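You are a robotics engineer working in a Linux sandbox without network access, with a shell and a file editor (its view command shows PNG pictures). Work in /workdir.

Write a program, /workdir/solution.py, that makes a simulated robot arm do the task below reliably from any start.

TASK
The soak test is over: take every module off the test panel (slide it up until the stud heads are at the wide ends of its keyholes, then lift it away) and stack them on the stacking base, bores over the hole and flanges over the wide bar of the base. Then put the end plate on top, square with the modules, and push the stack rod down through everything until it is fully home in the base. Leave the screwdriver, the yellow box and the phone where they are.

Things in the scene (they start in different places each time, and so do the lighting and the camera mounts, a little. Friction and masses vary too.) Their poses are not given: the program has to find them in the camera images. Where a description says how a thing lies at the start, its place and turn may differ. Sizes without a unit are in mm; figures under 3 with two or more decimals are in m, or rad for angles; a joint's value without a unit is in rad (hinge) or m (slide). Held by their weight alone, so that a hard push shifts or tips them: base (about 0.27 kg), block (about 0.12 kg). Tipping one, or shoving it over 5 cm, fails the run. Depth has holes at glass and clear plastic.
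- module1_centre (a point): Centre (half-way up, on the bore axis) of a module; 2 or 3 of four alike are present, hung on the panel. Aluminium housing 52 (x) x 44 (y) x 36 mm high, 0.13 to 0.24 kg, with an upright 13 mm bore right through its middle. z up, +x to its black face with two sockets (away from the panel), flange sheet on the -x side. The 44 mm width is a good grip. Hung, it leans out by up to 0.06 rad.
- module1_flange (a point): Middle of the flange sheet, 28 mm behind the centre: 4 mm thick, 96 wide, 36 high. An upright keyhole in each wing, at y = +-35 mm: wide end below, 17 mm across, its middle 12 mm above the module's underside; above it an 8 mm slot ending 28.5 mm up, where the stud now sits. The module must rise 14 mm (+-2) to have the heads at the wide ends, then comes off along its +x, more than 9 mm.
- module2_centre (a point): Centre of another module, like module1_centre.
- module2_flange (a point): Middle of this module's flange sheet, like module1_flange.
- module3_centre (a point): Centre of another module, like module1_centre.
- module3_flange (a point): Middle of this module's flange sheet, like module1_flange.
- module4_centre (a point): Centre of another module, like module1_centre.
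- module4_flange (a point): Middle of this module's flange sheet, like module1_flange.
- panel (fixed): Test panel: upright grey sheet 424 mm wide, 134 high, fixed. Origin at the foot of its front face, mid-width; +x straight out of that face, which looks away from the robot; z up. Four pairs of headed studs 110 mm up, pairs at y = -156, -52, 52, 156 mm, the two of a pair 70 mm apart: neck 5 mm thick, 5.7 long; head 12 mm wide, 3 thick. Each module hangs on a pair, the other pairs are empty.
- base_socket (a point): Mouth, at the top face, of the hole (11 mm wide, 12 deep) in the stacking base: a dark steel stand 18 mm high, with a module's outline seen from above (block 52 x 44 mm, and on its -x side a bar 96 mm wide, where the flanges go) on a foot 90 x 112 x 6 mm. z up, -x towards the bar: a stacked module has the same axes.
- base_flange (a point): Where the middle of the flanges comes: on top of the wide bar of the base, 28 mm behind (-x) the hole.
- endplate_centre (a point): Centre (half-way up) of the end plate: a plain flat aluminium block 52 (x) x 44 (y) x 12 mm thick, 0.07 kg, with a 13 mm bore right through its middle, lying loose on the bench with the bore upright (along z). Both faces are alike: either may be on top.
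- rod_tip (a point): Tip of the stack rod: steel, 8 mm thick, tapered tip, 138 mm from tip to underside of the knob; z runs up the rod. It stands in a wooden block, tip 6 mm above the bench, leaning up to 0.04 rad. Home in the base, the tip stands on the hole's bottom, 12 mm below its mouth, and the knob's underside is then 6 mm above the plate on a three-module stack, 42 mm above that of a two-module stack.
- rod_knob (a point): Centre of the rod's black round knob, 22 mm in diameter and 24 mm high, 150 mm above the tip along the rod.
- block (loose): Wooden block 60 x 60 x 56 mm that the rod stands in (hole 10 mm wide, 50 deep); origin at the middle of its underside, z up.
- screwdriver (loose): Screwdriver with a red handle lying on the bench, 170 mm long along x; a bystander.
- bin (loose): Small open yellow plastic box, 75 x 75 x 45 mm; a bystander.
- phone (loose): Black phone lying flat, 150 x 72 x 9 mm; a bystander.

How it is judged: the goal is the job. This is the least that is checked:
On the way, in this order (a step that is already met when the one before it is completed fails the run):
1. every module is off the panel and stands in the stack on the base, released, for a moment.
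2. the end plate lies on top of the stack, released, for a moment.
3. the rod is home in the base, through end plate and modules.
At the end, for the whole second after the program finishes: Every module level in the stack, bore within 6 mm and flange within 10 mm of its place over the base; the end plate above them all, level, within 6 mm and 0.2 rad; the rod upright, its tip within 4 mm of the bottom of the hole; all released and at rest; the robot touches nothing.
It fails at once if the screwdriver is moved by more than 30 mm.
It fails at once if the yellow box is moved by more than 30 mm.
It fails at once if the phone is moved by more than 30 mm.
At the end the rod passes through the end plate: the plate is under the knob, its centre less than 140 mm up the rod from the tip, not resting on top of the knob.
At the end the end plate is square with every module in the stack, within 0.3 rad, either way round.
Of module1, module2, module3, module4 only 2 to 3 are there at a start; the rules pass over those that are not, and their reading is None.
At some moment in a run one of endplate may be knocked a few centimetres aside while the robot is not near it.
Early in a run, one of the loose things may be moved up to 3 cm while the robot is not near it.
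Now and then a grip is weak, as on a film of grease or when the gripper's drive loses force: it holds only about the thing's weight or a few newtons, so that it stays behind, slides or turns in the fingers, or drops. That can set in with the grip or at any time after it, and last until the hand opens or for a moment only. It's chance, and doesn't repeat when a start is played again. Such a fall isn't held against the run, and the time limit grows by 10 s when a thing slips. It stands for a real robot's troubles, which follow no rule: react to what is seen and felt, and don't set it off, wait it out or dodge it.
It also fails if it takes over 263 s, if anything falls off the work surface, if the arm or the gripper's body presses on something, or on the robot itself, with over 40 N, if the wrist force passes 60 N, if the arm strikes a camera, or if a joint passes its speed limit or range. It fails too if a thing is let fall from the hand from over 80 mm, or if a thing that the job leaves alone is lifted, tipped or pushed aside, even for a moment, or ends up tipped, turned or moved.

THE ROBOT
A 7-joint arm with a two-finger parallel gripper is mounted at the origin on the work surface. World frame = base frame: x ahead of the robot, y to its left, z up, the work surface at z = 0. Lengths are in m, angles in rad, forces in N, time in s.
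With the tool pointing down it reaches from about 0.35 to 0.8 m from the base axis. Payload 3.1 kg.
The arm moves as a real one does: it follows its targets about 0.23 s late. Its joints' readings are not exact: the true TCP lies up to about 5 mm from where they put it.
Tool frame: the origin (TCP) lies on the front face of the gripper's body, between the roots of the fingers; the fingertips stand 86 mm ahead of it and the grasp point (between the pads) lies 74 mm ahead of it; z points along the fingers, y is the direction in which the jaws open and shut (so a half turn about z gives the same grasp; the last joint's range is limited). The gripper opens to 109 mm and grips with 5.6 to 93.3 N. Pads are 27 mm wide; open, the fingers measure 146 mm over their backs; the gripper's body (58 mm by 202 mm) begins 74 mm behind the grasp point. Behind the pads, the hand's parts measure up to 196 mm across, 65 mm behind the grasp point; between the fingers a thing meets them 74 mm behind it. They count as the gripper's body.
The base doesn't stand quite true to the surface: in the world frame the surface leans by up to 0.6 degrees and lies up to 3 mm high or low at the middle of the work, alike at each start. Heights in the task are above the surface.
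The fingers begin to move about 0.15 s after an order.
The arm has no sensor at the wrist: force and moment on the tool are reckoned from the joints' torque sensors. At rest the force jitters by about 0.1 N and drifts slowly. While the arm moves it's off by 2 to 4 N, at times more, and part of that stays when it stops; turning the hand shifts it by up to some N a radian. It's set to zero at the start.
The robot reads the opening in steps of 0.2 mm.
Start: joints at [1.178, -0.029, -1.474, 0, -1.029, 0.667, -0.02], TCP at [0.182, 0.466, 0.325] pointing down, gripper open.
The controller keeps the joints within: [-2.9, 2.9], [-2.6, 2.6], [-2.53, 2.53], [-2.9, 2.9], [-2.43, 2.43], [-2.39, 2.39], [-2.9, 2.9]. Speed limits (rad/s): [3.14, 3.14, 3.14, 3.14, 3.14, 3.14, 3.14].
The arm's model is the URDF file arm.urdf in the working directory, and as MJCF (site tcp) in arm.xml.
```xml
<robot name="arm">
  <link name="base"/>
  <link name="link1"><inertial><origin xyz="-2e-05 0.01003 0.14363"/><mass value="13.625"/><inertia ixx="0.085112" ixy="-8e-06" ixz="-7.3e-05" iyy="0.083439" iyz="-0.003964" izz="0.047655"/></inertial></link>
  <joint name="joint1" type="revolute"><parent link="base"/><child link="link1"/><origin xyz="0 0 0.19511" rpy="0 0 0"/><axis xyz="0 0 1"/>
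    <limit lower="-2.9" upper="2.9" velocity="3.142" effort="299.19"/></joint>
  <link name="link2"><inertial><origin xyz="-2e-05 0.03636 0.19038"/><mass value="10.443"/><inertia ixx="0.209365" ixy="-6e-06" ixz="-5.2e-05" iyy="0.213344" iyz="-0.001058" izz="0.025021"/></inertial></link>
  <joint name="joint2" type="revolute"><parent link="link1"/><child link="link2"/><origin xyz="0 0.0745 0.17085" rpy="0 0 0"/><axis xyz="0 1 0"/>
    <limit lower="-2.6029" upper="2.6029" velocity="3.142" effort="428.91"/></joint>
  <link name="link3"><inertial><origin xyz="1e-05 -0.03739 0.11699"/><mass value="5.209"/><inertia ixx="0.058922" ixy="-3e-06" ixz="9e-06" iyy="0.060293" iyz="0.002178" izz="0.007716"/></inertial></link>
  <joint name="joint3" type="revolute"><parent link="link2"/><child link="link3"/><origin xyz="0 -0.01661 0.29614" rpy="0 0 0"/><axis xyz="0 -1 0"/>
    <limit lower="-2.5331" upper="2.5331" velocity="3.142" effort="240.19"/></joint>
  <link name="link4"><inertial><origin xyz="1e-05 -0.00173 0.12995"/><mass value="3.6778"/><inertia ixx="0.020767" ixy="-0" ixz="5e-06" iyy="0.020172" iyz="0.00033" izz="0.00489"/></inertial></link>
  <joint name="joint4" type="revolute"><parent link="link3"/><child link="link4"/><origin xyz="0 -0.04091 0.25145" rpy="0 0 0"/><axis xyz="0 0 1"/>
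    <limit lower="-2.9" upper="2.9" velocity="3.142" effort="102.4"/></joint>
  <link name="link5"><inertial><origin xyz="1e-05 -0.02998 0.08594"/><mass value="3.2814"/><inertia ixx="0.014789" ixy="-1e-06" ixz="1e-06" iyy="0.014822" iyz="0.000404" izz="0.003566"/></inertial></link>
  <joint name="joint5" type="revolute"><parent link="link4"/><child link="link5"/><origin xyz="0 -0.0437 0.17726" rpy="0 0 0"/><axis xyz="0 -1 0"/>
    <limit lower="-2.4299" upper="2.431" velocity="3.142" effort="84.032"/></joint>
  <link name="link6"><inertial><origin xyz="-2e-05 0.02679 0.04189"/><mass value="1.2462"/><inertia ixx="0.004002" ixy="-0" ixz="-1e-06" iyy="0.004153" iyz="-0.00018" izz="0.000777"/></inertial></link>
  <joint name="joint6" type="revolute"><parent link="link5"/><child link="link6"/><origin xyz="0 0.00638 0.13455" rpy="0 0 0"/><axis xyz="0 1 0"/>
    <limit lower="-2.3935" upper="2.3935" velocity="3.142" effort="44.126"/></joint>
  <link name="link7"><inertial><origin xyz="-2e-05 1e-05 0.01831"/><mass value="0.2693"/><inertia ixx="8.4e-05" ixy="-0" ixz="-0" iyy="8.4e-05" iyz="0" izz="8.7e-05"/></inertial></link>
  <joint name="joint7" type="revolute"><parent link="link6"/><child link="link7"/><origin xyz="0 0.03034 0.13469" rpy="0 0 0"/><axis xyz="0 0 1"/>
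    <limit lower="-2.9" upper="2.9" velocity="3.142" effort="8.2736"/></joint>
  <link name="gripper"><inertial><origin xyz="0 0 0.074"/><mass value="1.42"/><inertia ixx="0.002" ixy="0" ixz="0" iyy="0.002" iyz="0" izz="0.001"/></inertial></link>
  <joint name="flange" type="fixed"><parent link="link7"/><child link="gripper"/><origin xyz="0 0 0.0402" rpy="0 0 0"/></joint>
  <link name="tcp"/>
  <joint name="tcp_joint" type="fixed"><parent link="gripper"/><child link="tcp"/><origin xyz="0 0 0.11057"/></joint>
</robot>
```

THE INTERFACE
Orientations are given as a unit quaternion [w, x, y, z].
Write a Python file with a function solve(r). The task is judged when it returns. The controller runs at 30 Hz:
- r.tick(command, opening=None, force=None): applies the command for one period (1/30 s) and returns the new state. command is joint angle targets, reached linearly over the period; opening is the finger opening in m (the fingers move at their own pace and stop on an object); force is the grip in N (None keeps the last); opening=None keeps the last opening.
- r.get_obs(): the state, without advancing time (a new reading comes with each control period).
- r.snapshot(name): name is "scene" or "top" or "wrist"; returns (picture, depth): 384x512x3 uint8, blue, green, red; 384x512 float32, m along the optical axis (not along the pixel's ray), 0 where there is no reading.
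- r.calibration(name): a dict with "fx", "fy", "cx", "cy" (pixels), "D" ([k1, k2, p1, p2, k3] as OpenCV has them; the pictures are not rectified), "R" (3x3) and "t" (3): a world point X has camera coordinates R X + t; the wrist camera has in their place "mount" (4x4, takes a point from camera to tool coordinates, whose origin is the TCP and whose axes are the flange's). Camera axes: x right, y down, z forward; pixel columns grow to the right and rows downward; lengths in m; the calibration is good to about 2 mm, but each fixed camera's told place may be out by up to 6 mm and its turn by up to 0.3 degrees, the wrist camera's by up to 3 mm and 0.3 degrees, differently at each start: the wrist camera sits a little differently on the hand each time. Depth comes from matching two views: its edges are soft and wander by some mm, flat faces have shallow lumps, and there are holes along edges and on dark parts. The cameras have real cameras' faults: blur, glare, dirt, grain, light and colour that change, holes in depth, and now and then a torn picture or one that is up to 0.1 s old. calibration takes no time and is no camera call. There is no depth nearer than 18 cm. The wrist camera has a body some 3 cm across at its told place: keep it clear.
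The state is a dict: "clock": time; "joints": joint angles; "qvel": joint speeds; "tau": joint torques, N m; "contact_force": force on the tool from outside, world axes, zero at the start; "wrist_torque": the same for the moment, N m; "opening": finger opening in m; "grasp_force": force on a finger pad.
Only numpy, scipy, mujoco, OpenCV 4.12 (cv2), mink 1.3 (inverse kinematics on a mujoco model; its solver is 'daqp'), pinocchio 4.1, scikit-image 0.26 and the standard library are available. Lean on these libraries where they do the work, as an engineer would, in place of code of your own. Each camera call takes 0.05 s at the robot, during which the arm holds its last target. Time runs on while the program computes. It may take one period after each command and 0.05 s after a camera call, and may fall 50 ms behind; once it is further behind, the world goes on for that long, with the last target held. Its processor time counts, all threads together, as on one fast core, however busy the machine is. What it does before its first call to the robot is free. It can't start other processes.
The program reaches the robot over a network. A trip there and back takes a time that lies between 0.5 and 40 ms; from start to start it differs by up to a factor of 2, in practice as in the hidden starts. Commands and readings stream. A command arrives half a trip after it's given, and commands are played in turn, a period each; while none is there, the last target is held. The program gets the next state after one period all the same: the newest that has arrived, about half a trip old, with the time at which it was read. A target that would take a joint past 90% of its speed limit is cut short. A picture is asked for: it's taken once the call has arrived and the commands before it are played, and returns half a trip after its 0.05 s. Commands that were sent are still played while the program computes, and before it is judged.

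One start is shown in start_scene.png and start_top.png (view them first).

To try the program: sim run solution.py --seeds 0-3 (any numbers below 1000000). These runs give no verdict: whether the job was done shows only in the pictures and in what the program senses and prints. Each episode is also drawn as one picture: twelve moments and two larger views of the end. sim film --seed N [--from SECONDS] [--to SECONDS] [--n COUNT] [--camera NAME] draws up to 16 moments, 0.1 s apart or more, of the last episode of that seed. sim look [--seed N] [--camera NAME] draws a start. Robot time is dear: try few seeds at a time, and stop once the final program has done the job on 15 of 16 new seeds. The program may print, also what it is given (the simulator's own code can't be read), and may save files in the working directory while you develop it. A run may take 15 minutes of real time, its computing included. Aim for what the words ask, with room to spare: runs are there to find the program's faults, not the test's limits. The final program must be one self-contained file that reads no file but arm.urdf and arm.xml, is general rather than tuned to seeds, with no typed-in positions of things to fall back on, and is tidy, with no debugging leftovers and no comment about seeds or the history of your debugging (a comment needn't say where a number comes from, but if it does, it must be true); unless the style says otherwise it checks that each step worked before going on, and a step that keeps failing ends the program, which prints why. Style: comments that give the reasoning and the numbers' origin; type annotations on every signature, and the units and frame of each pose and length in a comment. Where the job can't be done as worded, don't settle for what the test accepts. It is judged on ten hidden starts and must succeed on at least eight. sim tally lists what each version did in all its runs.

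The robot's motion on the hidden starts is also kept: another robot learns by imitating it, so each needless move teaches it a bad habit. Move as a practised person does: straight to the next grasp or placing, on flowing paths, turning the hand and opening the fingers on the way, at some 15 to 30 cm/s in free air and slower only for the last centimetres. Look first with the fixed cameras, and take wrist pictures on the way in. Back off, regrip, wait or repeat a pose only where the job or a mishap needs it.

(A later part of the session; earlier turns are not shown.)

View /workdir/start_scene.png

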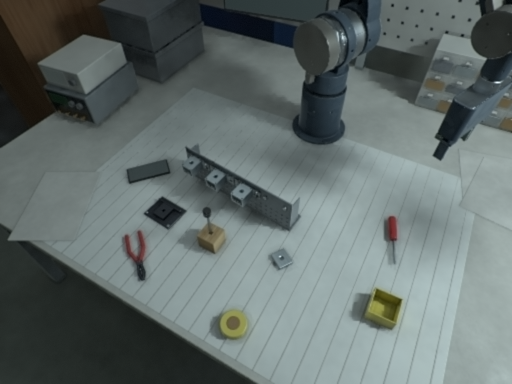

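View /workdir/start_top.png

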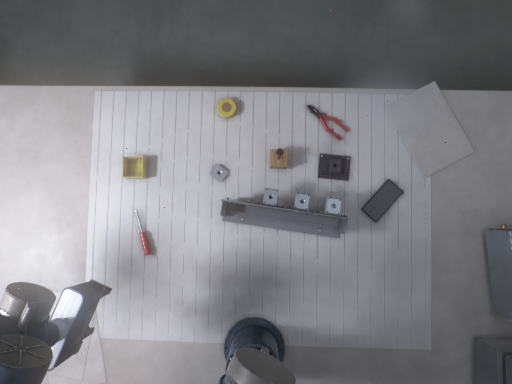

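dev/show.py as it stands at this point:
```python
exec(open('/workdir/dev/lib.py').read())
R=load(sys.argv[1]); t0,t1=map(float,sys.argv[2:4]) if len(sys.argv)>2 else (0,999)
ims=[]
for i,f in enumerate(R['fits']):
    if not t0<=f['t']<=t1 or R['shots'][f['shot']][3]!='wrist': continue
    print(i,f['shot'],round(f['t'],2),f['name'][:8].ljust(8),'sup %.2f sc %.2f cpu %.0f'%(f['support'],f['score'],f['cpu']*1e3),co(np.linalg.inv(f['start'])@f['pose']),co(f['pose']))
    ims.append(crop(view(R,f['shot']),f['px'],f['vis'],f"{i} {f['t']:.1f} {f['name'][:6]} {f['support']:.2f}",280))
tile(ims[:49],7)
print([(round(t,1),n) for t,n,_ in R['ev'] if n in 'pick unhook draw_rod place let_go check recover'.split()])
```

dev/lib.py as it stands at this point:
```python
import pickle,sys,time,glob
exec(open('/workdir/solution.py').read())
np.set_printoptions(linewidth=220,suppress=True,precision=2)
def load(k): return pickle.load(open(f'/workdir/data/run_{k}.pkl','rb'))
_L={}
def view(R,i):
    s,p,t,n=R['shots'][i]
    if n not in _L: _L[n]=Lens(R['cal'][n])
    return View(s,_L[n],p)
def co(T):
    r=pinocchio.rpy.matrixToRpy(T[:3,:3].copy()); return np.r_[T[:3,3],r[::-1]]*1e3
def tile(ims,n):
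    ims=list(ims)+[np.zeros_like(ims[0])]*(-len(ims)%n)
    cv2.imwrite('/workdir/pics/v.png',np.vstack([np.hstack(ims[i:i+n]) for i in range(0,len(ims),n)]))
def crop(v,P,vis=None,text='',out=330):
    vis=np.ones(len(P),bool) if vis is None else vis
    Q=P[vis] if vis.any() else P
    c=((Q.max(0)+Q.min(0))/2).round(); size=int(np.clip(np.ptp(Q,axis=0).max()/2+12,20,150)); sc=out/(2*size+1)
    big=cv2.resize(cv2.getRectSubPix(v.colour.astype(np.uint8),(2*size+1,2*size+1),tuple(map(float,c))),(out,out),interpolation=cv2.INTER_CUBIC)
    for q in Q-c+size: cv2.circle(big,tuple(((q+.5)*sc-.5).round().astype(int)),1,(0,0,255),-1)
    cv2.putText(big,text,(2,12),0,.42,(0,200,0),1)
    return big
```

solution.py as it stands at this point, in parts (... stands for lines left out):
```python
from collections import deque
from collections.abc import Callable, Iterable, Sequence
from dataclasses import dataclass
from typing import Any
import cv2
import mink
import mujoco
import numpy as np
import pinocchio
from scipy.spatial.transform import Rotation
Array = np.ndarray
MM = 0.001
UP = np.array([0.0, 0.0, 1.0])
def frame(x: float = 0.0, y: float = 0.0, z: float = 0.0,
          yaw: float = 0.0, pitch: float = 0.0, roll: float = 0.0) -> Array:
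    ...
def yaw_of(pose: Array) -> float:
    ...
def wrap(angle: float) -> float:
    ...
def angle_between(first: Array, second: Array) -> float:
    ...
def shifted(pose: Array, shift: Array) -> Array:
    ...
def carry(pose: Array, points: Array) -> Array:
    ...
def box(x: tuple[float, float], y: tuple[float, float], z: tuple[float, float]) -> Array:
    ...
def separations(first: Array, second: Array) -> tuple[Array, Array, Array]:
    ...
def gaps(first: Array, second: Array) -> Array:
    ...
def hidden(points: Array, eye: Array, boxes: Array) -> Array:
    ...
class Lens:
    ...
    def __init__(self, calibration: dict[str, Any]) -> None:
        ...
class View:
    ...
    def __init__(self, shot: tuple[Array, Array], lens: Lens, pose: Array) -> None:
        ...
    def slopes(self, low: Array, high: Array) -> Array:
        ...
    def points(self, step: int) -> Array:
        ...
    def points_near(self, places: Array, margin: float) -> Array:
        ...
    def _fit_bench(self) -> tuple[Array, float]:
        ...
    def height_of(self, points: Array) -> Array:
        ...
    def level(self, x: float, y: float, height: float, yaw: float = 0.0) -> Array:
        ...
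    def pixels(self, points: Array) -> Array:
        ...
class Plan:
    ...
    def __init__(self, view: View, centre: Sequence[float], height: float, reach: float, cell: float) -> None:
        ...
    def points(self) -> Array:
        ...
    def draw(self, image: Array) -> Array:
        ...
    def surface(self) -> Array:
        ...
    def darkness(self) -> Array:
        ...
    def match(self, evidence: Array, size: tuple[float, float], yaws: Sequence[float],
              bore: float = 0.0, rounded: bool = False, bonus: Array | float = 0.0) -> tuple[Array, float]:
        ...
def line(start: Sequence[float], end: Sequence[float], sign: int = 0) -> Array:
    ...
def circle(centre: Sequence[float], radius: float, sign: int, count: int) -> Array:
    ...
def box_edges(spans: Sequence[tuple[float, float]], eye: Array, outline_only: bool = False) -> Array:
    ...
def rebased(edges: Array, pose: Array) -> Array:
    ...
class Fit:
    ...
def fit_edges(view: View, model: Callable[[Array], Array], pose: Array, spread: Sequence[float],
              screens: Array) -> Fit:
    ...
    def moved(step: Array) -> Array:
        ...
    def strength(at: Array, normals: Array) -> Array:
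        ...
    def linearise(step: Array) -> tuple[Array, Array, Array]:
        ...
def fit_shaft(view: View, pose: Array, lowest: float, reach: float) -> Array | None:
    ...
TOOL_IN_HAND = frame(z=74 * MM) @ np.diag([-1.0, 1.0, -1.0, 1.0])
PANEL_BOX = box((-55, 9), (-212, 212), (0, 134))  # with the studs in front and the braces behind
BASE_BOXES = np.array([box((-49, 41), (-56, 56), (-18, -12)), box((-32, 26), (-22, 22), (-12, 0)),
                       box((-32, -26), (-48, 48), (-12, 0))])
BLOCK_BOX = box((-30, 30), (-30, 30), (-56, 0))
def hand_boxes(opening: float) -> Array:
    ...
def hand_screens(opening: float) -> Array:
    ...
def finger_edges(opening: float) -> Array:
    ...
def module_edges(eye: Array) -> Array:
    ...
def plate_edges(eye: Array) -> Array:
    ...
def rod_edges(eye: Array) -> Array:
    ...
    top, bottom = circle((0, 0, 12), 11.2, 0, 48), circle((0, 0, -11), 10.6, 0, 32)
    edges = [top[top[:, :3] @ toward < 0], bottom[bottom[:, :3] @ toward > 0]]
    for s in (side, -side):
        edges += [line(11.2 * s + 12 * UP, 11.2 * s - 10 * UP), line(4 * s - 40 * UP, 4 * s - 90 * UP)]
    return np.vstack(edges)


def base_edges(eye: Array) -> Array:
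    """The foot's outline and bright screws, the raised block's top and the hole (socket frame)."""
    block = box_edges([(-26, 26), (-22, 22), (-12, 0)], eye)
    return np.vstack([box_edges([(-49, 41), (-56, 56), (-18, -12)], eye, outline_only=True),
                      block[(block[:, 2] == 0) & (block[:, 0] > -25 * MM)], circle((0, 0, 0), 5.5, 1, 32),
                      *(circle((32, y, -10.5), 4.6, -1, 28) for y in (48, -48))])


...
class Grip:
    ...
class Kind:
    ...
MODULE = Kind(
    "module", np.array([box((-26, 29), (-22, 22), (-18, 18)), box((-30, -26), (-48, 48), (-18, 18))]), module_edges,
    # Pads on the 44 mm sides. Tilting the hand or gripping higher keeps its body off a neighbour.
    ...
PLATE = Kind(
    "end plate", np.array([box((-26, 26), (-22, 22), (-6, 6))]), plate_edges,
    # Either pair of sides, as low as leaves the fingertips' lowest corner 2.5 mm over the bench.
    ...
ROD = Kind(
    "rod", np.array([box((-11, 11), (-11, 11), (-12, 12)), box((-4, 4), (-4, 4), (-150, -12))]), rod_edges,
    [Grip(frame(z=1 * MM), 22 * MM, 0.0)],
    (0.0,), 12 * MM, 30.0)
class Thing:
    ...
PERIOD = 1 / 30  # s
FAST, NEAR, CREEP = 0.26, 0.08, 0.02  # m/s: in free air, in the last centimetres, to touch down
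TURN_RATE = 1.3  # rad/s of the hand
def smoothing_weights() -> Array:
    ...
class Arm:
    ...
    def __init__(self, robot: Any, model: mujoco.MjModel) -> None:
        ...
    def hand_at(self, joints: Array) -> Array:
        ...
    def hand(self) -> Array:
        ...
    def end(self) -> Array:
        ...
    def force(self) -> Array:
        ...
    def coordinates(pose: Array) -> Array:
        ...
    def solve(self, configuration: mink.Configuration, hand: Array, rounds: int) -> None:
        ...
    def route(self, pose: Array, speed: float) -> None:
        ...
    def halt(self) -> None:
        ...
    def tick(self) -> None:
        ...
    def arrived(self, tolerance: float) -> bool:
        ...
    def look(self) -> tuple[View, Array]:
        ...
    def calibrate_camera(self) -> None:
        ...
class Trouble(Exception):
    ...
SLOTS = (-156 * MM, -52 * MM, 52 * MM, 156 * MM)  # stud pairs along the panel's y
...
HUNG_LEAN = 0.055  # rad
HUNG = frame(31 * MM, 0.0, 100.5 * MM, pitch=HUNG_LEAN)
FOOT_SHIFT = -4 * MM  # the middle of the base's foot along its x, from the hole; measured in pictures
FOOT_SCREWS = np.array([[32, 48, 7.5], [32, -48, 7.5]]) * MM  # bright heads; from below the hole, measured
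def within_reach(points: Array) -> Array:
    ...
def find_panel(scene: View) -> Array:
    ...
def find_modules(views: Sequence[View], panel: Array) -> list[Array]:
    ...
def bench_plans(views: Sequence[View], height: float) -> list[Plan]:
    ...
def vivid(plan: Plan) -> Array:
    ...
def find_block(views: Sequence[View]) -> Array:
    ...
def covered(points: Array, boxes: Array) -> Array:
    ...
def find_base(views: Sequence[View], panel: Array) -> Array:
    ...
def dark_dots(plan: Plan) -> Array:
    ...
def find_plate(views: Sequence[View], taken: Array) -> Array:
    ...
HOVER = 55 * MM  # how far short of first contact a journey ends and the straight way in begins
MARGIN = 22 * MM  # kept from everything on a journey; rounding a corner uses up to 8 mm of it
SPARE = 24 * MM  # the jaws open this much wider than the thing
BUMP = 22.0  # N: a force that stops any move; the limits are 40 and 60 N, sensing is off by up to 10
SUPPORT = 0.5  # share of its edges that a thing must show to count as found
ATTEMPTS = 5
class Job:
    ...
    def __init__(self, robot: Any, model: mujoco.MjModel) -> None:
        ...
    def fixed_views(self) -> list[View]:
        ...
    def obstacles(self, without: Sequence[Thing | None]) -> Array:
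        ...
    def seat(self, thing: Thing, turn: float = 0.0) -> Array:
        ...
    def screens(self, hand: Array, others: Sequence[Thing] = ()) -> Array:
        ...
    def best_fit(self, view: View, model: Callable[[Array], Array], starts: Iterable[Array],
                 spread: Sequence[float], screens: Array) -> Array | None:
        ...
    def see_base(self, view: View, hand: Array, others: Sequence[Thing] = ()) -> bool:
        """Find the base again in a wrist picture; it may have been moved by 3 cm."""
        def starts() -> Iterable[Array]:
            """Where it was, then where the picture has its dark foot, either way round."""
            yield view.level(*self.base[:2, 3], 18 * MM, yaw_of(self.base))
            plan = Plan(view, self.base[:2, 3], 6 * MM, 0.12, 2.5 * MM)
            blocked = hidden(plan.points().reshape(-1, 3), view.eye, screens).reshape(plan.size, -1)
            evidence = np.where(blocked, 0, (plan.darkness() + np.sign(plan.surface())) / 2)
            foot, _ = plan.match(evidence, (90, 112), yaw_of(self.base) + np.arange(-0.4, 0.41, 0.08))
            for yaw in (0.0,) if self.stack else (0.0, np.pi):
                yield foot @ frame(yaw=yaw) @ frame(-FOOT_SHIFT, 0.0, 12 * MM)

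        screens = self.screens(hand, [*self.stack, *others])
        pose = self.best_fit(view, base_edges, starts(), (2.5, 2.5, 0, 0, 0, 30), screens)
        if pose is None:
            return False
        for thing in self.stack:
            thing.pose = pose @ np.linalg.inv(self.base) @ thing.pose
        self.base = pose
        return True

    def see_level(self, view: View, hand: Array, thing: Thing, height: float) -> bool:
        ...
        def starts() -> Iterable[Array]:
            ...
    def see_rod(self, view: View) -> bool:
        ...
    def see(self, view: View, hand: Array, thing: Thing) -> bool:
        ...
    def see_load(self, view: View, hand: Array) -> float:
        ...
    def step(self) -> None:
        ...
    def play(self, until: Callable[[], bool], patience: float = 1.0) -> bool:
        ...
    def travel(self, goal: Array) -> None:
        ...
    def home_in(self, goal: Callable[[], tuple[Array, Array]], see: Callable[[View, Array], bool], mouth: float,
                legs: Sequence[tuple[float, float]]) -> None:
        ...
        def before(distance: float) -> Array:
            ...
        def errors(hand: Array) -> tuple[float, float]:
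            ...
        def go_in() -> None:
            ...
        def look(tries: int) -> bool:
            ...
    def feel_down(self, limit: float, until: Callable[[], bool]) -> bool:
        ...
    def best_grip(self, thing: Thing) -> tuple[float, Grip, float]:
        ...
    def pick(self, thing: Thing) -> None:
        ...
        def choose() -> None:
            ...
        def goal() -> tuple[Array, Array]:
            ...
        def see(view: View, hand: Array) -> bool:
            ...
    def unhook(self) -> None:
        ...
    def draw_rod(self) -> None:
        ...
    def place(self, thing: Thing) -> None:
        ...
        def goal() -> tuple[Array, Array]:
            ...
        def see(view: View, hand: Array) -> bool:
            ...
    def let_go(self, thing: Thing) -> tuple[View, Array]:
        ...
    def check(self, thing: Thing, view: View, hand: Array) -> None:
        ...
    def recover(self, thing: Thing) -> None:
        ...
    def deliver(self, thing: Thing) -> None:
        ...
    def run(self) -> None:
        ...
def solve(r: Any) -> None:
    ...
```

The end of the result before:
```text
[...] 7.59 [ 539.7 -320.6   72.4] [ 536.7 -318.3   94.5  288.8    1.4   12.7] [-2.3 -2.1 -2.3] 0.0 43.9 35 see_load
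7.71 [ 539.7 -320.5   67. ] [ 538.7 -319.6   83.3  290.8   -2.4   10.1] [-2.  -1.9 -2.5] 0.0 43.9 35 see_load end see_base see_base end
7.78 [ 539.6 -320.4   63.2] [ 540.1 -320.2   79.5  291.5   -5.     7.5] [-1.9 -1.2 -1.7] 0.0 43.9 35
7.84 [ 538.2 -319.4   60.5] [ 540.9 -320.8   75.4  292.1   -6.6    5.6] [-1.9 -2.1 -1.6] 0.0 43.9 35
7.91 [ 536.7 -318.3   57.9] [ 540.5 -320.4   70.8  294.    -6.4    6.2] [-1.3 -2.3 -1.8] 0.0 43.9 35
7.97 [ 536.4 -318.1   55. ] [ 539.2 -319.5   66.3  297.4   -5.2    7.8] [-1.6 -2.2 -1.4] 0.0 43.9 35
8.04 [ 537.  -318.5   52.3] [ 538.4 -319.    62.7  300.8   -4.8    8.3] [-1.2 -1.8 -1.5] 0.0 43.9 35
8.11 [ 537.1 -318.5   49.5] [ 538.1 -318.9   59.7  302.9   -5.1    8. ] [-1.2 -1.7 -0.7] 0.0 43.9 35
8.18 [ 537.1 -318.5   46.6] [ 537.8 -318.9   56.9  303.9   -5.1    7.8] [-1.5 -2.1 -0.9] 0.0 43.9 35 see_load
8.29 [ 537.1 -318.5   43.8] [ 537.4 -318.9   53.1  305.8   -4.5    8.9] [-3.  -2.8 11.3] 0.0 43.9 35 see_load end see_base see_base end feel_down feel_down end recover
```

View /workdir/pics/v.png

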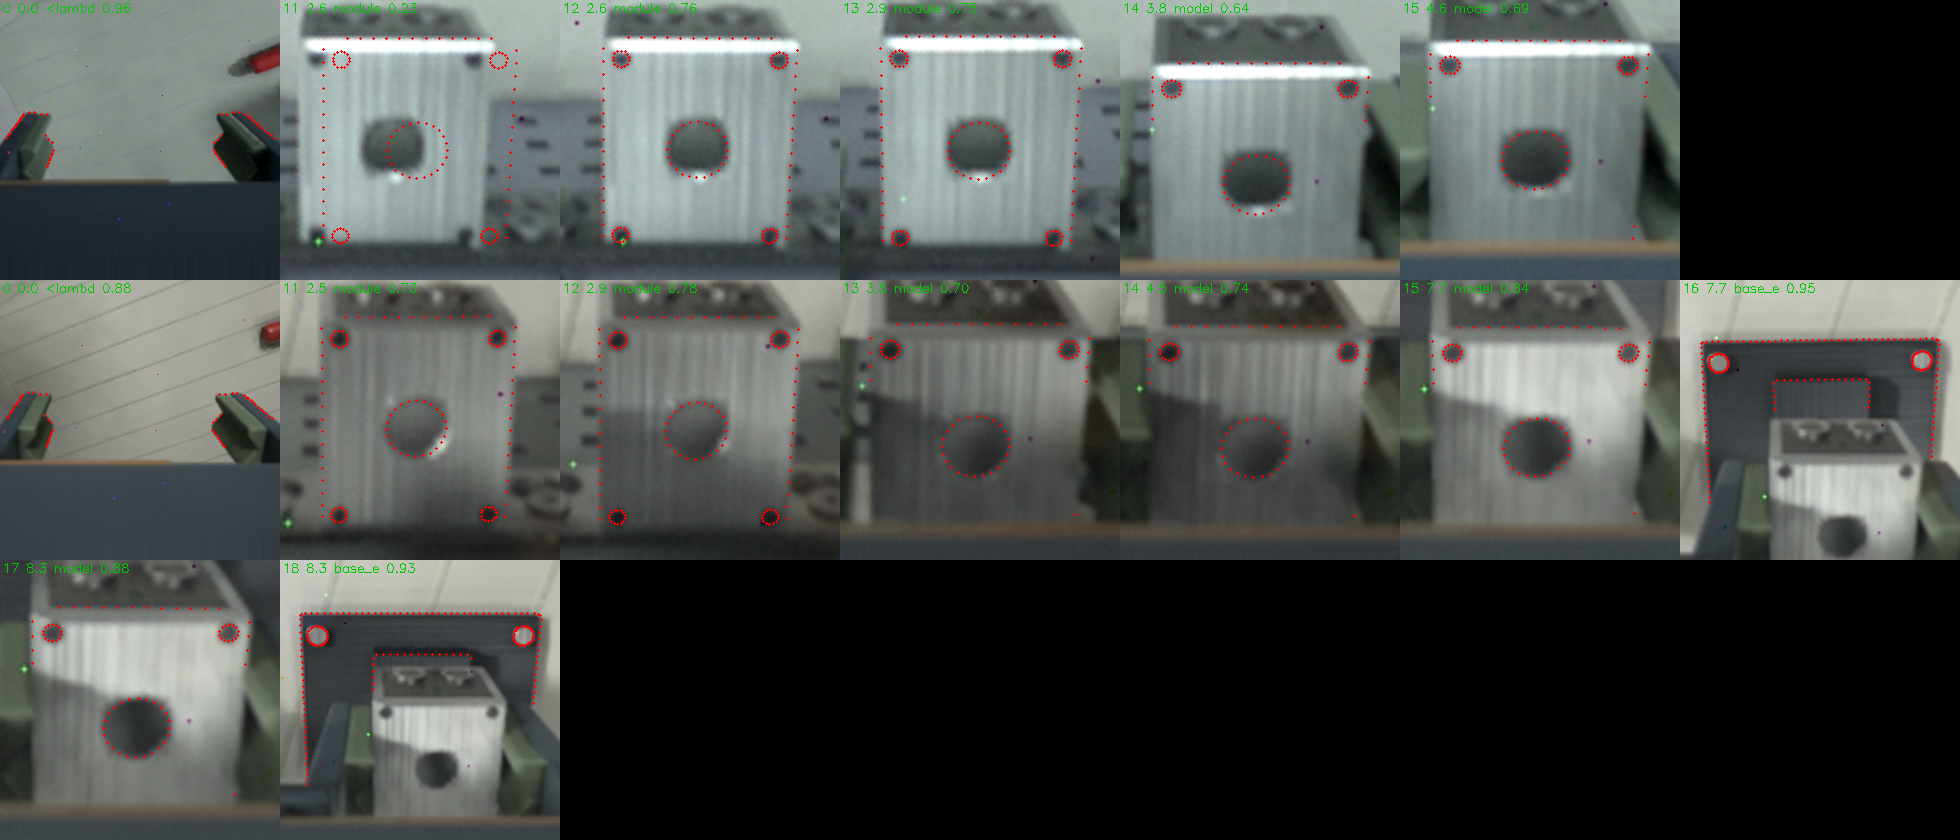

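```bash
cd /workdir; cat > dev/t8.py <<'E'
exec(open('/workdir/dev/lib.py').read())
R=load(3)
vs=[view(R,1),view(R,2)]; pa=find_panel(vs[1]); ba=find_base(vs,np.array([pa@PANEL_BOX])); print(co(pa),co(ba),co(np.linalg.inv(pa)@ba))
for t,n,d in R['ev']:
    if d and n in('see end','see_base end'): print(n,co(d['panel']),co(d['base']),co(np.linalg.inv(d['panel'])@d['base']))
for P,B in((pa,ba),(d['panel'],d['base'])):
  for g in MODULE.grips:
    print(co(g.hand),gaps(B@frame(z=.018)@g.hand@hand_boxes(.068),P@PANEL_BOX)*1e3)
v=view(R,len(R['shots'])-2); cv2.imwrite('pics/v.png',cv2.resize(v.colour.astype(np.uint8),None,fx=2,fy=2))
P=carry(np.linalg.inv(d['panel']),np.vstack([v.points(1) for v in vs])); P=P[(abs(P[:,0])<.1)&(abs(P[:,1])<.25)&(P[:,2]>.02)]/MM
im=np.zeros((768,1024,3),np.uint8)
for p in P: cv2.circle(im,(int(512+p[1]*2),int(200-p[0]*2)),1,(0,int(p[2]*1.8),255-int(p[2]*1.8)),-1); cv2.circle(im,(int(512+p[0]*2),int(750-p[2]*2)),1,(0,255,255*int(abs(p[1])>190)),-1)
cv2.imwrite('pics/v.png',np.hstack([cv2.imread('pics/v.png'),im]))
E
python3 dev/t8.py; sim film --seed 2 --from 8.2 --to 8.5 --n 2
```

View /workdir/pics/v.png

```text
[459.26 -14.79  -4.39 216.92  -0.36  12.05] [ 538.78 -320.07   19.93  290.52   -3.58    7.89] [  11.96 -314.92   28.11   73.63   -2.34   -4.1 ]
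see end [463.91 -17.98  -0.3  230.94   1.32   8.54] [ 538.78 -320.07   19.93  290.52   -3.58    7.89] [   3.72 -311.02   22.89   59.62   -4.4    -0.72]
see end [464.13 -18.03  -0.26 231.55   1.27   8.36] [ 538.78 -320.07   19.93  290.52   -3.58    7.89] [   3.32 -310.93   22.8    59.     -4.36   -0.53]
see_base end [464.13 -18.03  -0.26 231.55   1.27   8.36] [ 536.09 -318.14   14.87  304.29   -2.58    8.95] [   1.14 -308.47   17.71   72.76   -3.24    0.53]
see_base end [464.13 -18.03  -0.26 231.55   1.27   8.36] [ 535.97 -318.14   14.91  304.33   -2.2     9.21] [   1.02 -308.44   17.75   72.8    -2.86    0.79]
picture: /workdir/pics/part_1_2.png
Traceback (most recent call last):
  File "/workdir/dev/t8.py", line 6, in <module>
    for P,B in((pa,ba),(d['panel'],d['base'])):
                        ~^^^^^^^^^
TypeError: 'NoneType' object is not subscriptable
```

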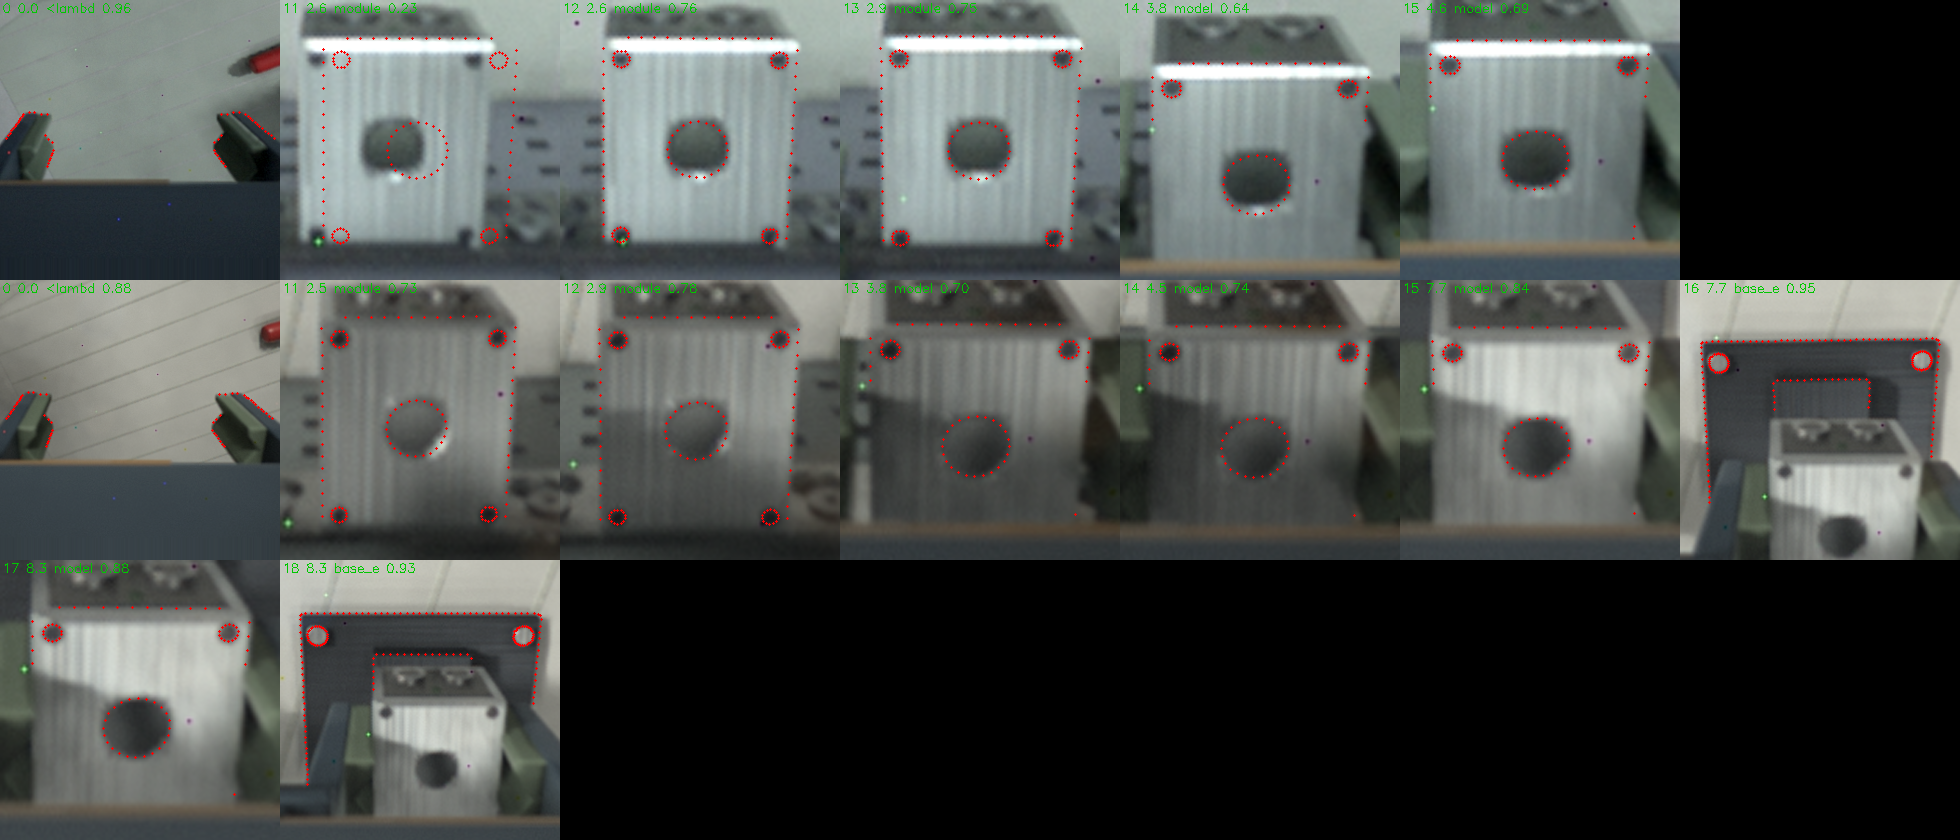

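```bash
cd /workdir; sed -i "s/^for P,B in/d=[d for t,n,d in R['ev'] if d][-1]\nfor P,B in/" dev/t8.py; python3 dev/t8.py && echo ok
```

View /workdir/pics/v.png

```text
[459.26 -14.79  -4.39 216.92  -0.36  12.05] [ 538.78 -320.07   19.93  290.52   -3.58    7.89] [  11.96 -314.92   28.11   73.63   -2.34   -4.1 ]
see end [463.91 -17.98  -0.3  230.94   1.32   8.54] [ 538.78 -320.07   19.93  290.52   -3.58    7.89] [   3.72 -311.02   22.89   59.62   -4.4    -0.72]
see end [464.13 -18.03  -0.26 231.55   1.27   8.36] [ 538.78 -320.07   19.93  290.52   -3.58    7.89] [   3.32 -310.93   22.8    59.     -4.36   -0.53]
see_base end [464.13 -18.03  -0.26 231.55   1.27   8.36] [ 536.09 -318.14   14.87  304.29   -2.58    8.95] [   1.14 -308.47   17.71   72.76   -3.24    0.53]
see_base end [464.13 -18.03  -0.26 231.55   1.27   8.36] [ 535.97 -318.14   14.91  304.33   -2.2     9.21] [   1.02 -308.44   17.75   72.8    -2.86    0.79]
[ 0.  0.  2.  0. -0.  0.] [ 49.93 136.43  24.93 136.43   1.43  62.43  97.73]
[  0.   0.   2.   0. 250.   0.] [ 49.93 136.43  24.93 136.43   1.43  63.41  89.86]
[  0.   0.   2.   0. 500.   0.] [ 49.93 136.43  24.93 136.43   5.27  94.38  89.53]
[ 0.  0. 11.  0. -0.  0.] [ 49.93 136.43  24.93 136.43   1.43  68.02 106.73]
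[  0.   0.  11.   0. 250.   0.] [ 49.93 136.43  24.93 136.43   1.43  63.39  98.58]
[  0.   0.  11.   0. 500.   0.] [ 49.93 136.43  24.93 136.43   5.25  94.35  97.42]
[ 0.  0.  2.  0. -0.  0.] [ 43.11 129.59  18.09 129.59  -5.41  55.59  87.69]
[  0.   0.   2.   0. 250.   0.] [ 43.09 129.59  18.09 129.59  -5.41  55.59  79.85]
[  0.   0.   2.   0. 500.   0.] [ 43.09 129.59  18.09 129.59  -5.41  83.46  77.89]
[ 0.  0. 11.  0. -0.  0.] [ 43.12 129.59  18.09 129.59  -5.41  57.83  96.69]
[  0.   0.  11.   0. 250.   0.] [ 43.09 129.59  18.09 129.59  -5.41  55.59  88.57]
[  0.   0.  11.   0. 500.   0.] [ 43.09 129.59  18.09 129.59  -5.41  83.43  85.78]
ok
```

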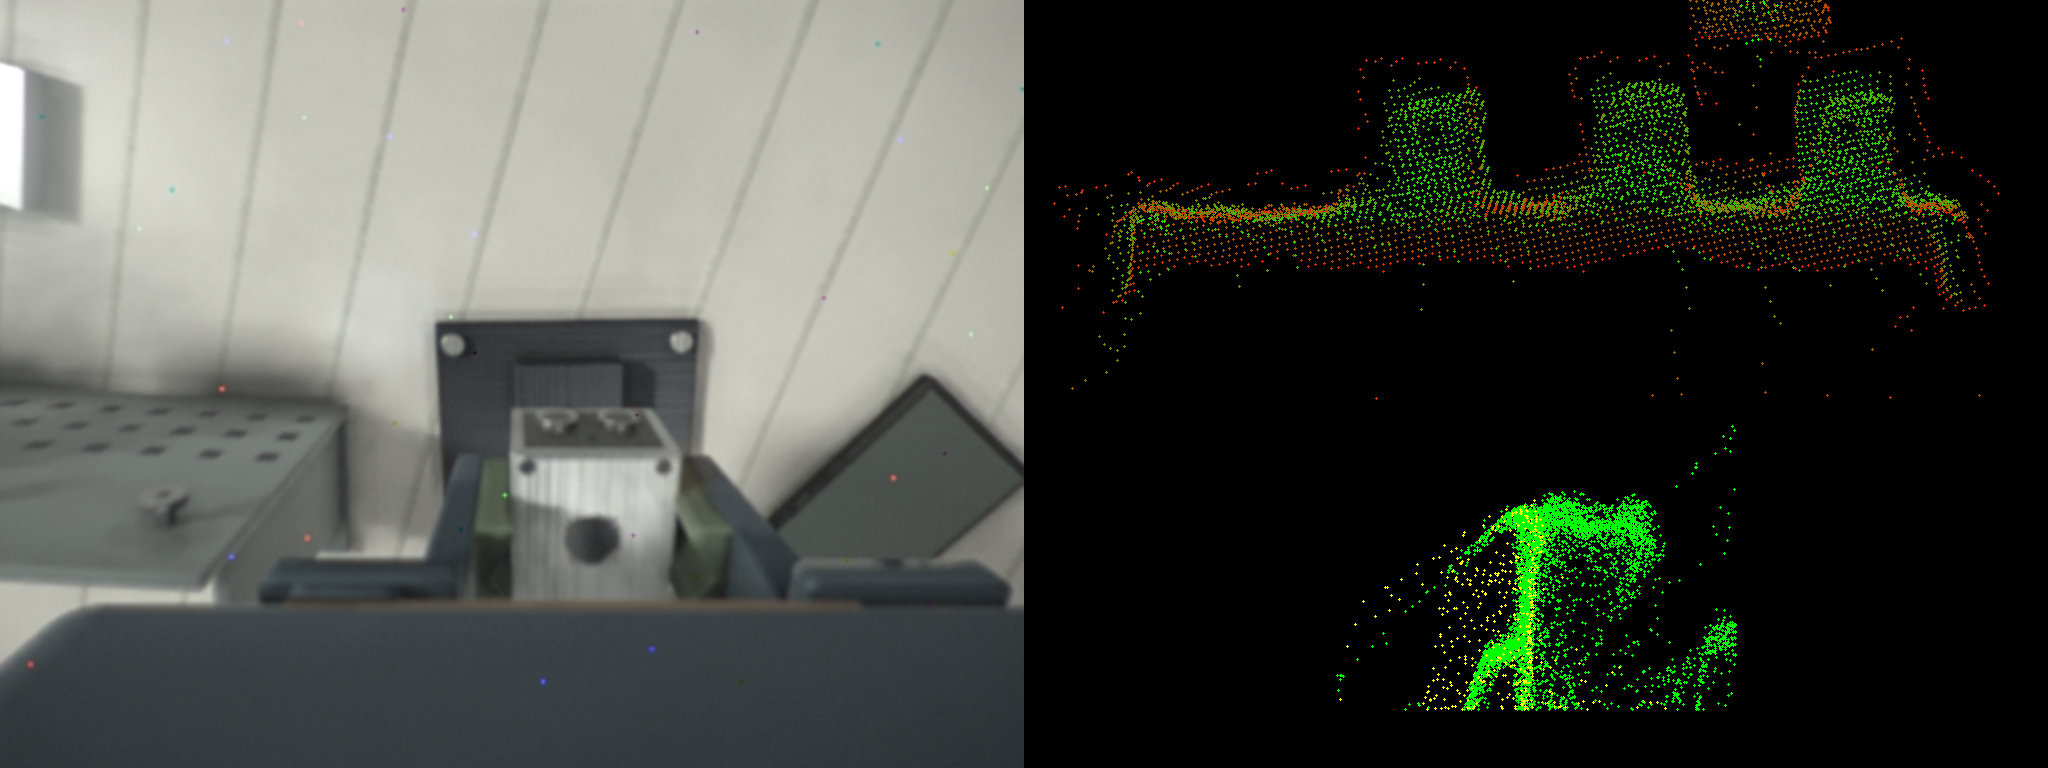

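```bash
cd /workdir; cat > dev/t9.py <<'E'
exec(open('/workdir/dev/lib.py').read())
ims=[]
for k in map(int,sys.argv[1:]):
    R=load(k); picks=[t for t,n,_ in R['ev'] if n=='pick']; seen=set()
    S={}
    for i,f in enumerate(R['fits']):
        if R['shots'][f['shot']][3]!='wrist' or i==0: continue
        ph='plate' if picks[-2]<f['t']<=picks[-1] else 'rod' if f['t']>picks[-1] else 'mod'
        key=(f['shot'],f['name']); best=max((g for g in R['fits'] if (g['shot'],g['name'])==key),key=lambda g:g['score'])
        if best is not f: continue
        S.setdefault(f['name'] if f['name']!='model' else ph+'_held',[]).append(int(f['support']*100))
        if ph=='plate' and f['name']!='base_edges': ims.append(crop(view(R,f['shot']),f['px'],f['vis'],f"{k} {i} {f['name'][:6]} {f['support']:.2f}",300))
    print(k,S)
    print('  rod',[(co(d['in_hand'])[[0,1,2,4,5]]).round(1).tolist() for t,n,d in R['ev'] if d and t>picks[-1] and n in('pick end','see_load end')])
    print('  rod lean',[(co(d['things'][-1][0])[[0,1,4,5]]).round(1).tolist() for t,n,d in R['ev'] if d and t>picks[-1] and n in('see end',)])
tile(ims,6)
E
python3 dev/t9.py 4 5 6 7 8 9
```

View /workdir/pics/v.png

```text
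4 {'module_edges': [75, 79, 79, 76, 78, 88], 'mod_held': [72, 72, 83, 81, 75, 76, 77, 75], 'base_edges': [89, 90, 90, 94, 91, 89, 92, 94, 85, 90, 86, 96], 'plate_edges': [82, 64, 71], 'plate_held': [49, 52, 62], 'rod_held': [90, 83]}
  rod [[-0.2, 0.0, -1.2, 0.6, 0.0], [-1.5, 0.6, -1.2, -23.2, -0.0], [-1.7, 0.4, -3.3, -25.5, -1.9]]
  rod lean [[690.8, 205.3, 28.5, 2.5], [691.8, 203.3, 51.1, 20.2]]
5 {'module_edges': [85, 80, 83, 73, 68, 75, 75, 82, 69], 'mod_held': [72, 91, 82, 86, 67, 80, 82, 84, 81, 86, 75, 79], 'base_edges': [90, 81, 84, 89, 87, 85, 93, 90, 92, 94, 91, 90, 90, 94, 94], 'plate_edges': [68, 71, 67], 'plate_held': [70, 63, 61], 'rod_held': [75, 85]}
  rod [[-0.2, 0.0, -1.6, 0.5, 0.0], [1.3, 0.6, -1.6, 23.5, 0.6], [0.5, 0.7, -1.6, 14.1, -3.4]]
  rod lean [[630.6, 232.1, 46.0, 23.0], [630.0, 234.0, 19.6, -22.0]]
6 {'module_edges': [78, 80, 84, 80, 77, 79], 'mod_held': [76, 78, 80, 87, 68, 76, 79, 79], 'base_edges': [71, 67, 70, 92, 78, 82, 88, 96, 79, 96, 94, 96], 'plate_edges': [71, 84, 87, 69], 'plate_held': [89, 67, 62], 'rod_held': [90, 92]}
  rod [[-0.1, 0.0, -1.6, 0.6, 0.0], [1.0, 0.6, -1.6, 5.1, 5.9], [1.0, 1.0, -1.6, 4.8, -0.6]]
  rod lean [[649.0, -300.4, -12.6, 16.2], [649.5, -301.5, 6.0, 27.7]]
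7 {'module_edges': [66, 75, 86, 75, 75, 83, 76, 76, 70], 'mod_held': [75, 76, 83, 83, 84, 81, 83, 84, 84, 80, 81, 82, 82], 'base_edges': [89, 86, 84, 91, 95, 91, 88, 91, 93, 91, 89, 89, 88, 94, 98, 98, 94], 'plate_edges': [72, 78, 48, 64], 'plate_held': [82, 72, 75], 'rod_held': [94, 90]}
  rod [[-0.4, 0.0, -1.4, 1.0, 0.0], [-0.2, 0.2, -1.4, 9.6, 12.9], [0.2, 0.5, -1.4, 12.8, 6.8]]
  rod lean [[578.3, -207.2, 4.7, -32.9], [575.9, -207.2, -24.5, -34.6]]
8 {'module_edges': [75, 79, 85, 86, 81, 83], 'mod_held': [73, 76, 87, 87, 83, 76, 76, 82], 'base_edges': [58, 69, 74, 91, 81, 84, 81, 76, 78, 92, 93, 77], 'plate_edges': [70, 86, 62], 'plate_held': [78, 67, 76], 'rod_held': [94, 92]}
  rod [[-0.3, 0.0, -0.7, 0.7, 0.0], [-2.1, -0.0, -0.7, -29.7, 4.4], [-2.4, 0.0, -0.8, -33.0, 5.8]]
  rod lean [[652.3, -140.1, 56.7, -15.6], [653.2, -141.7, 69.4, 11.0]]
9 {'module_edges': [67, 78, 86, 75, 79, 72], 'mod_held': [75, 87, 90, 88, 71, 84, 84, 87], 'base_edges': [75, 56, 75, 79, 71, 79, 79, 83, 81, 85, 92, 83], 'plate_edges': [67, 68, 68, 68], 'plate_held': [68, 59, 80], 'rod_held': [90, 90]}
  rod [[-0.2, 0.0, -1.2, 0.6, 0.0], [-1.3, 0.6, -3.8, -20.5, -3.5], [-1.2, 0.6, -3.8, -13.7, -1.9]]
  rod lean [[647.5, -19.4, 1.2, 31.4], [647.7, -18.7, -1.4, 19.5]]
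```

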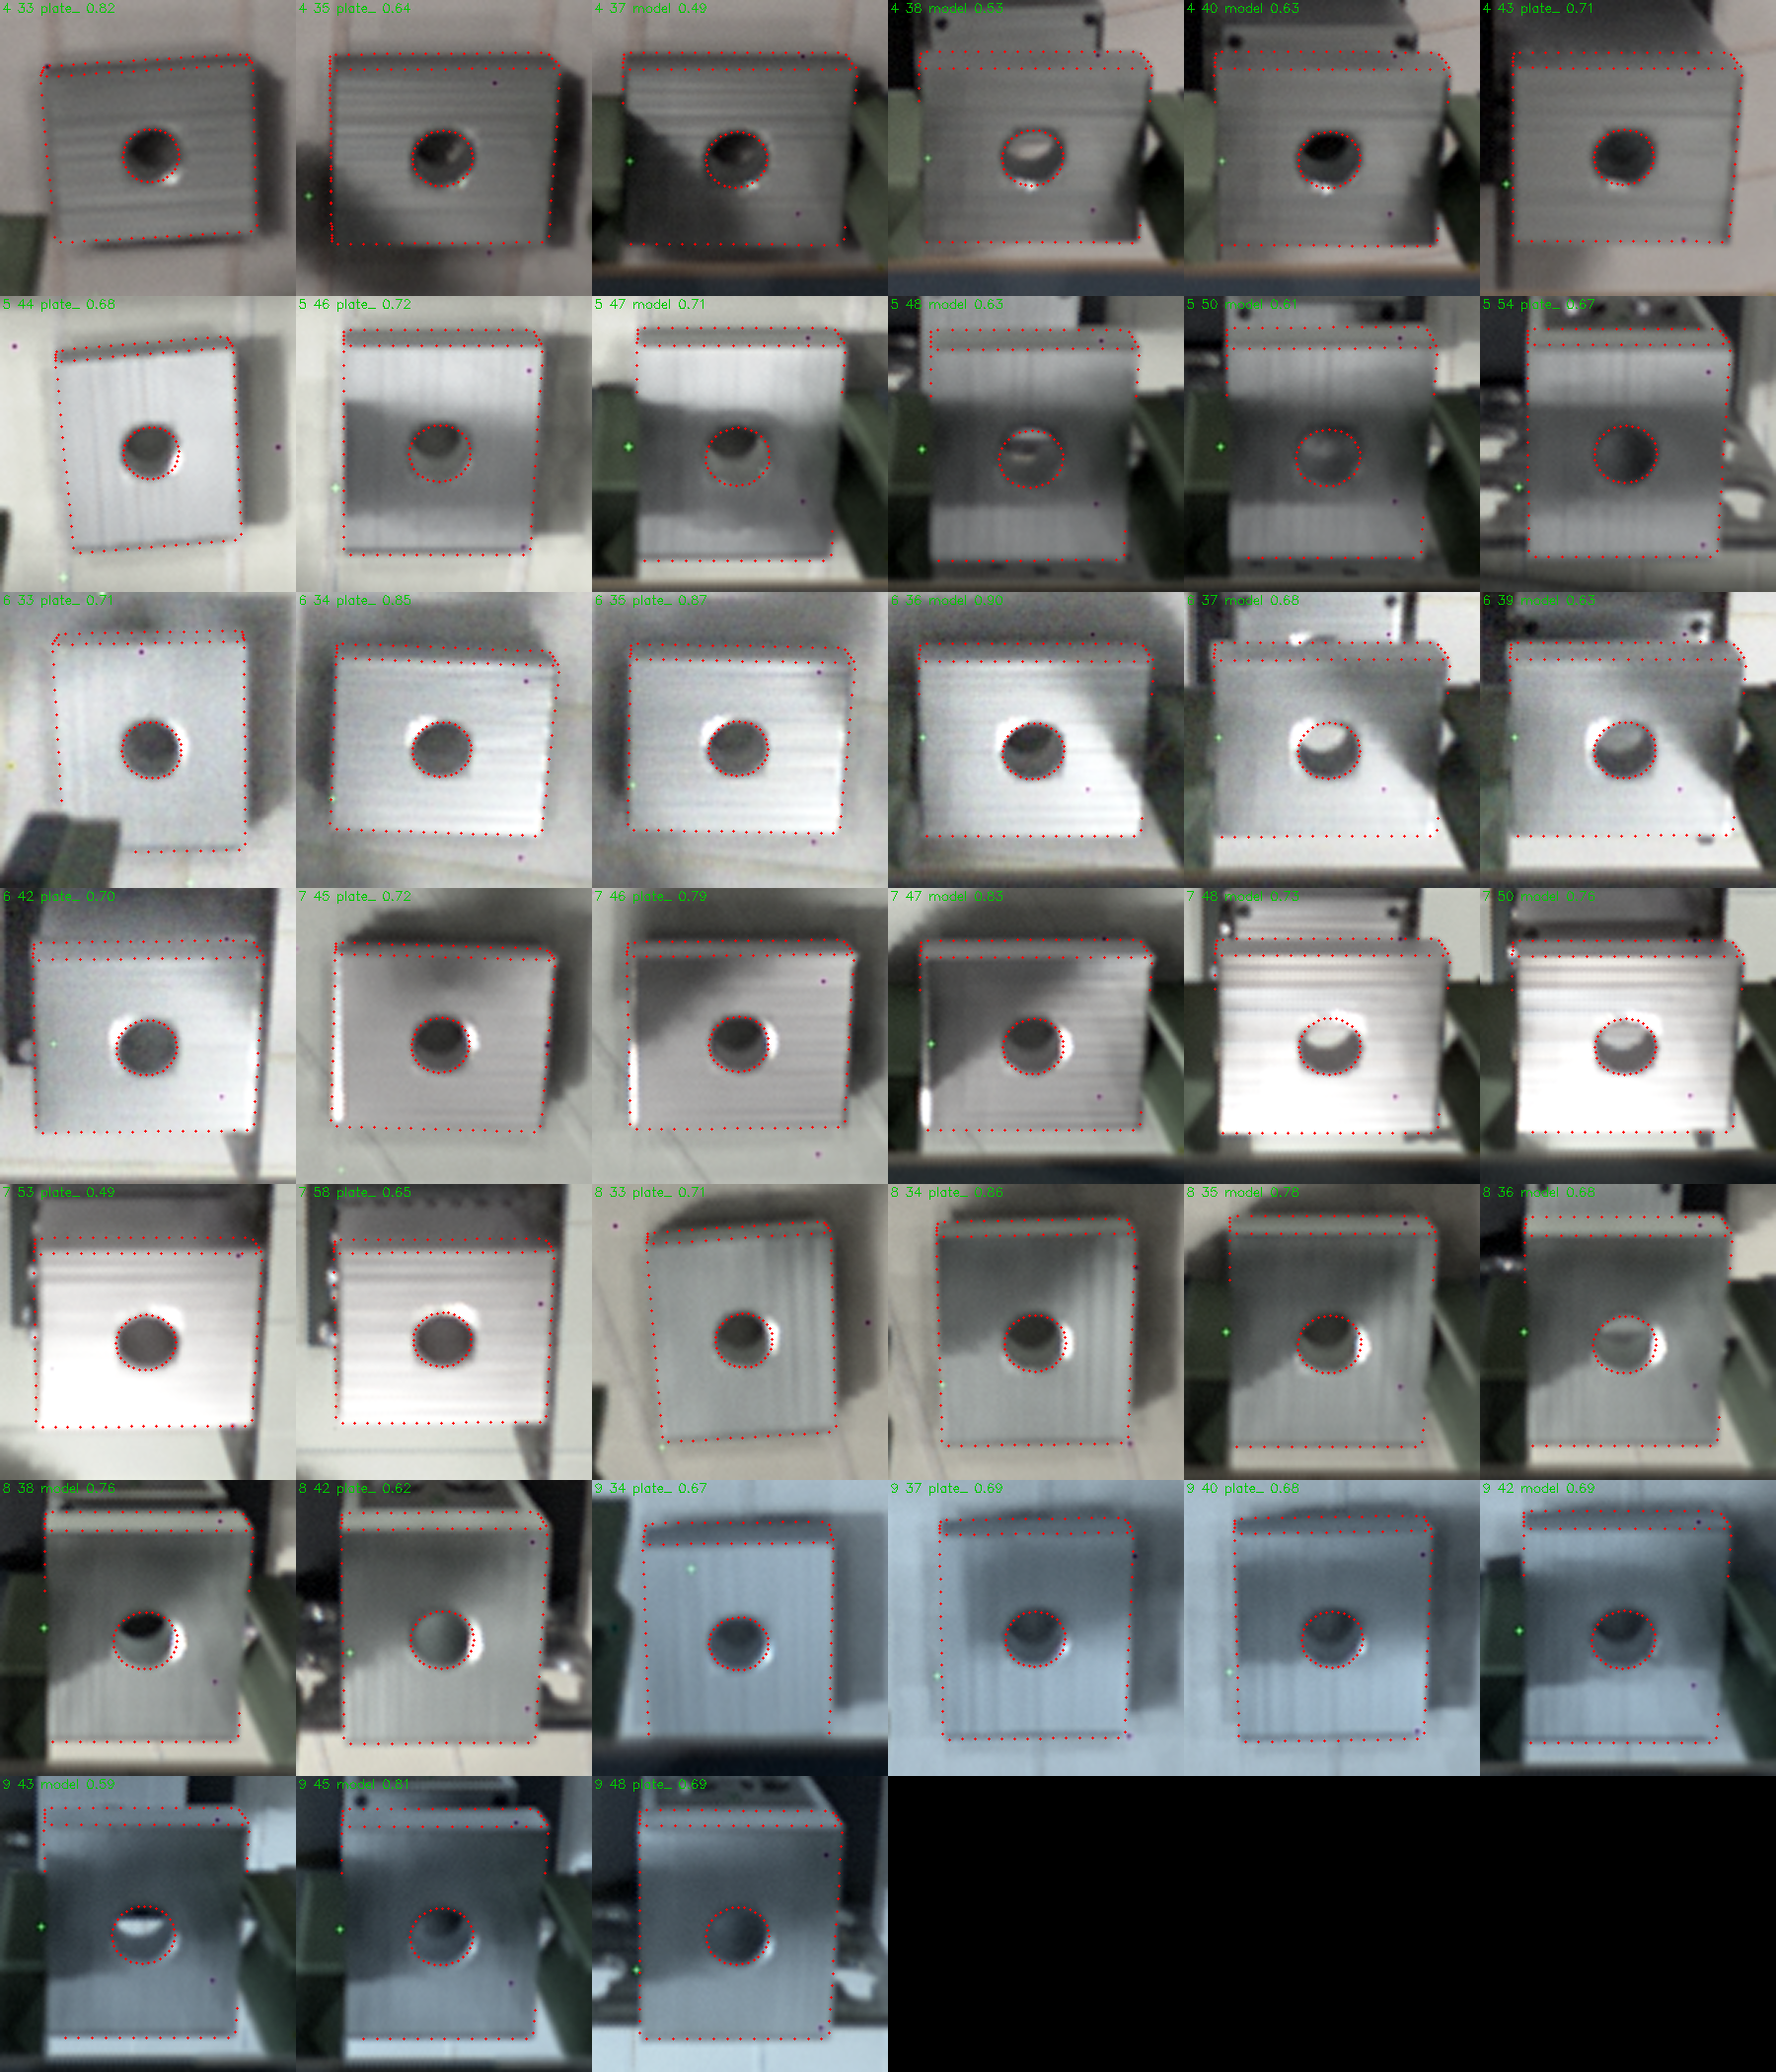

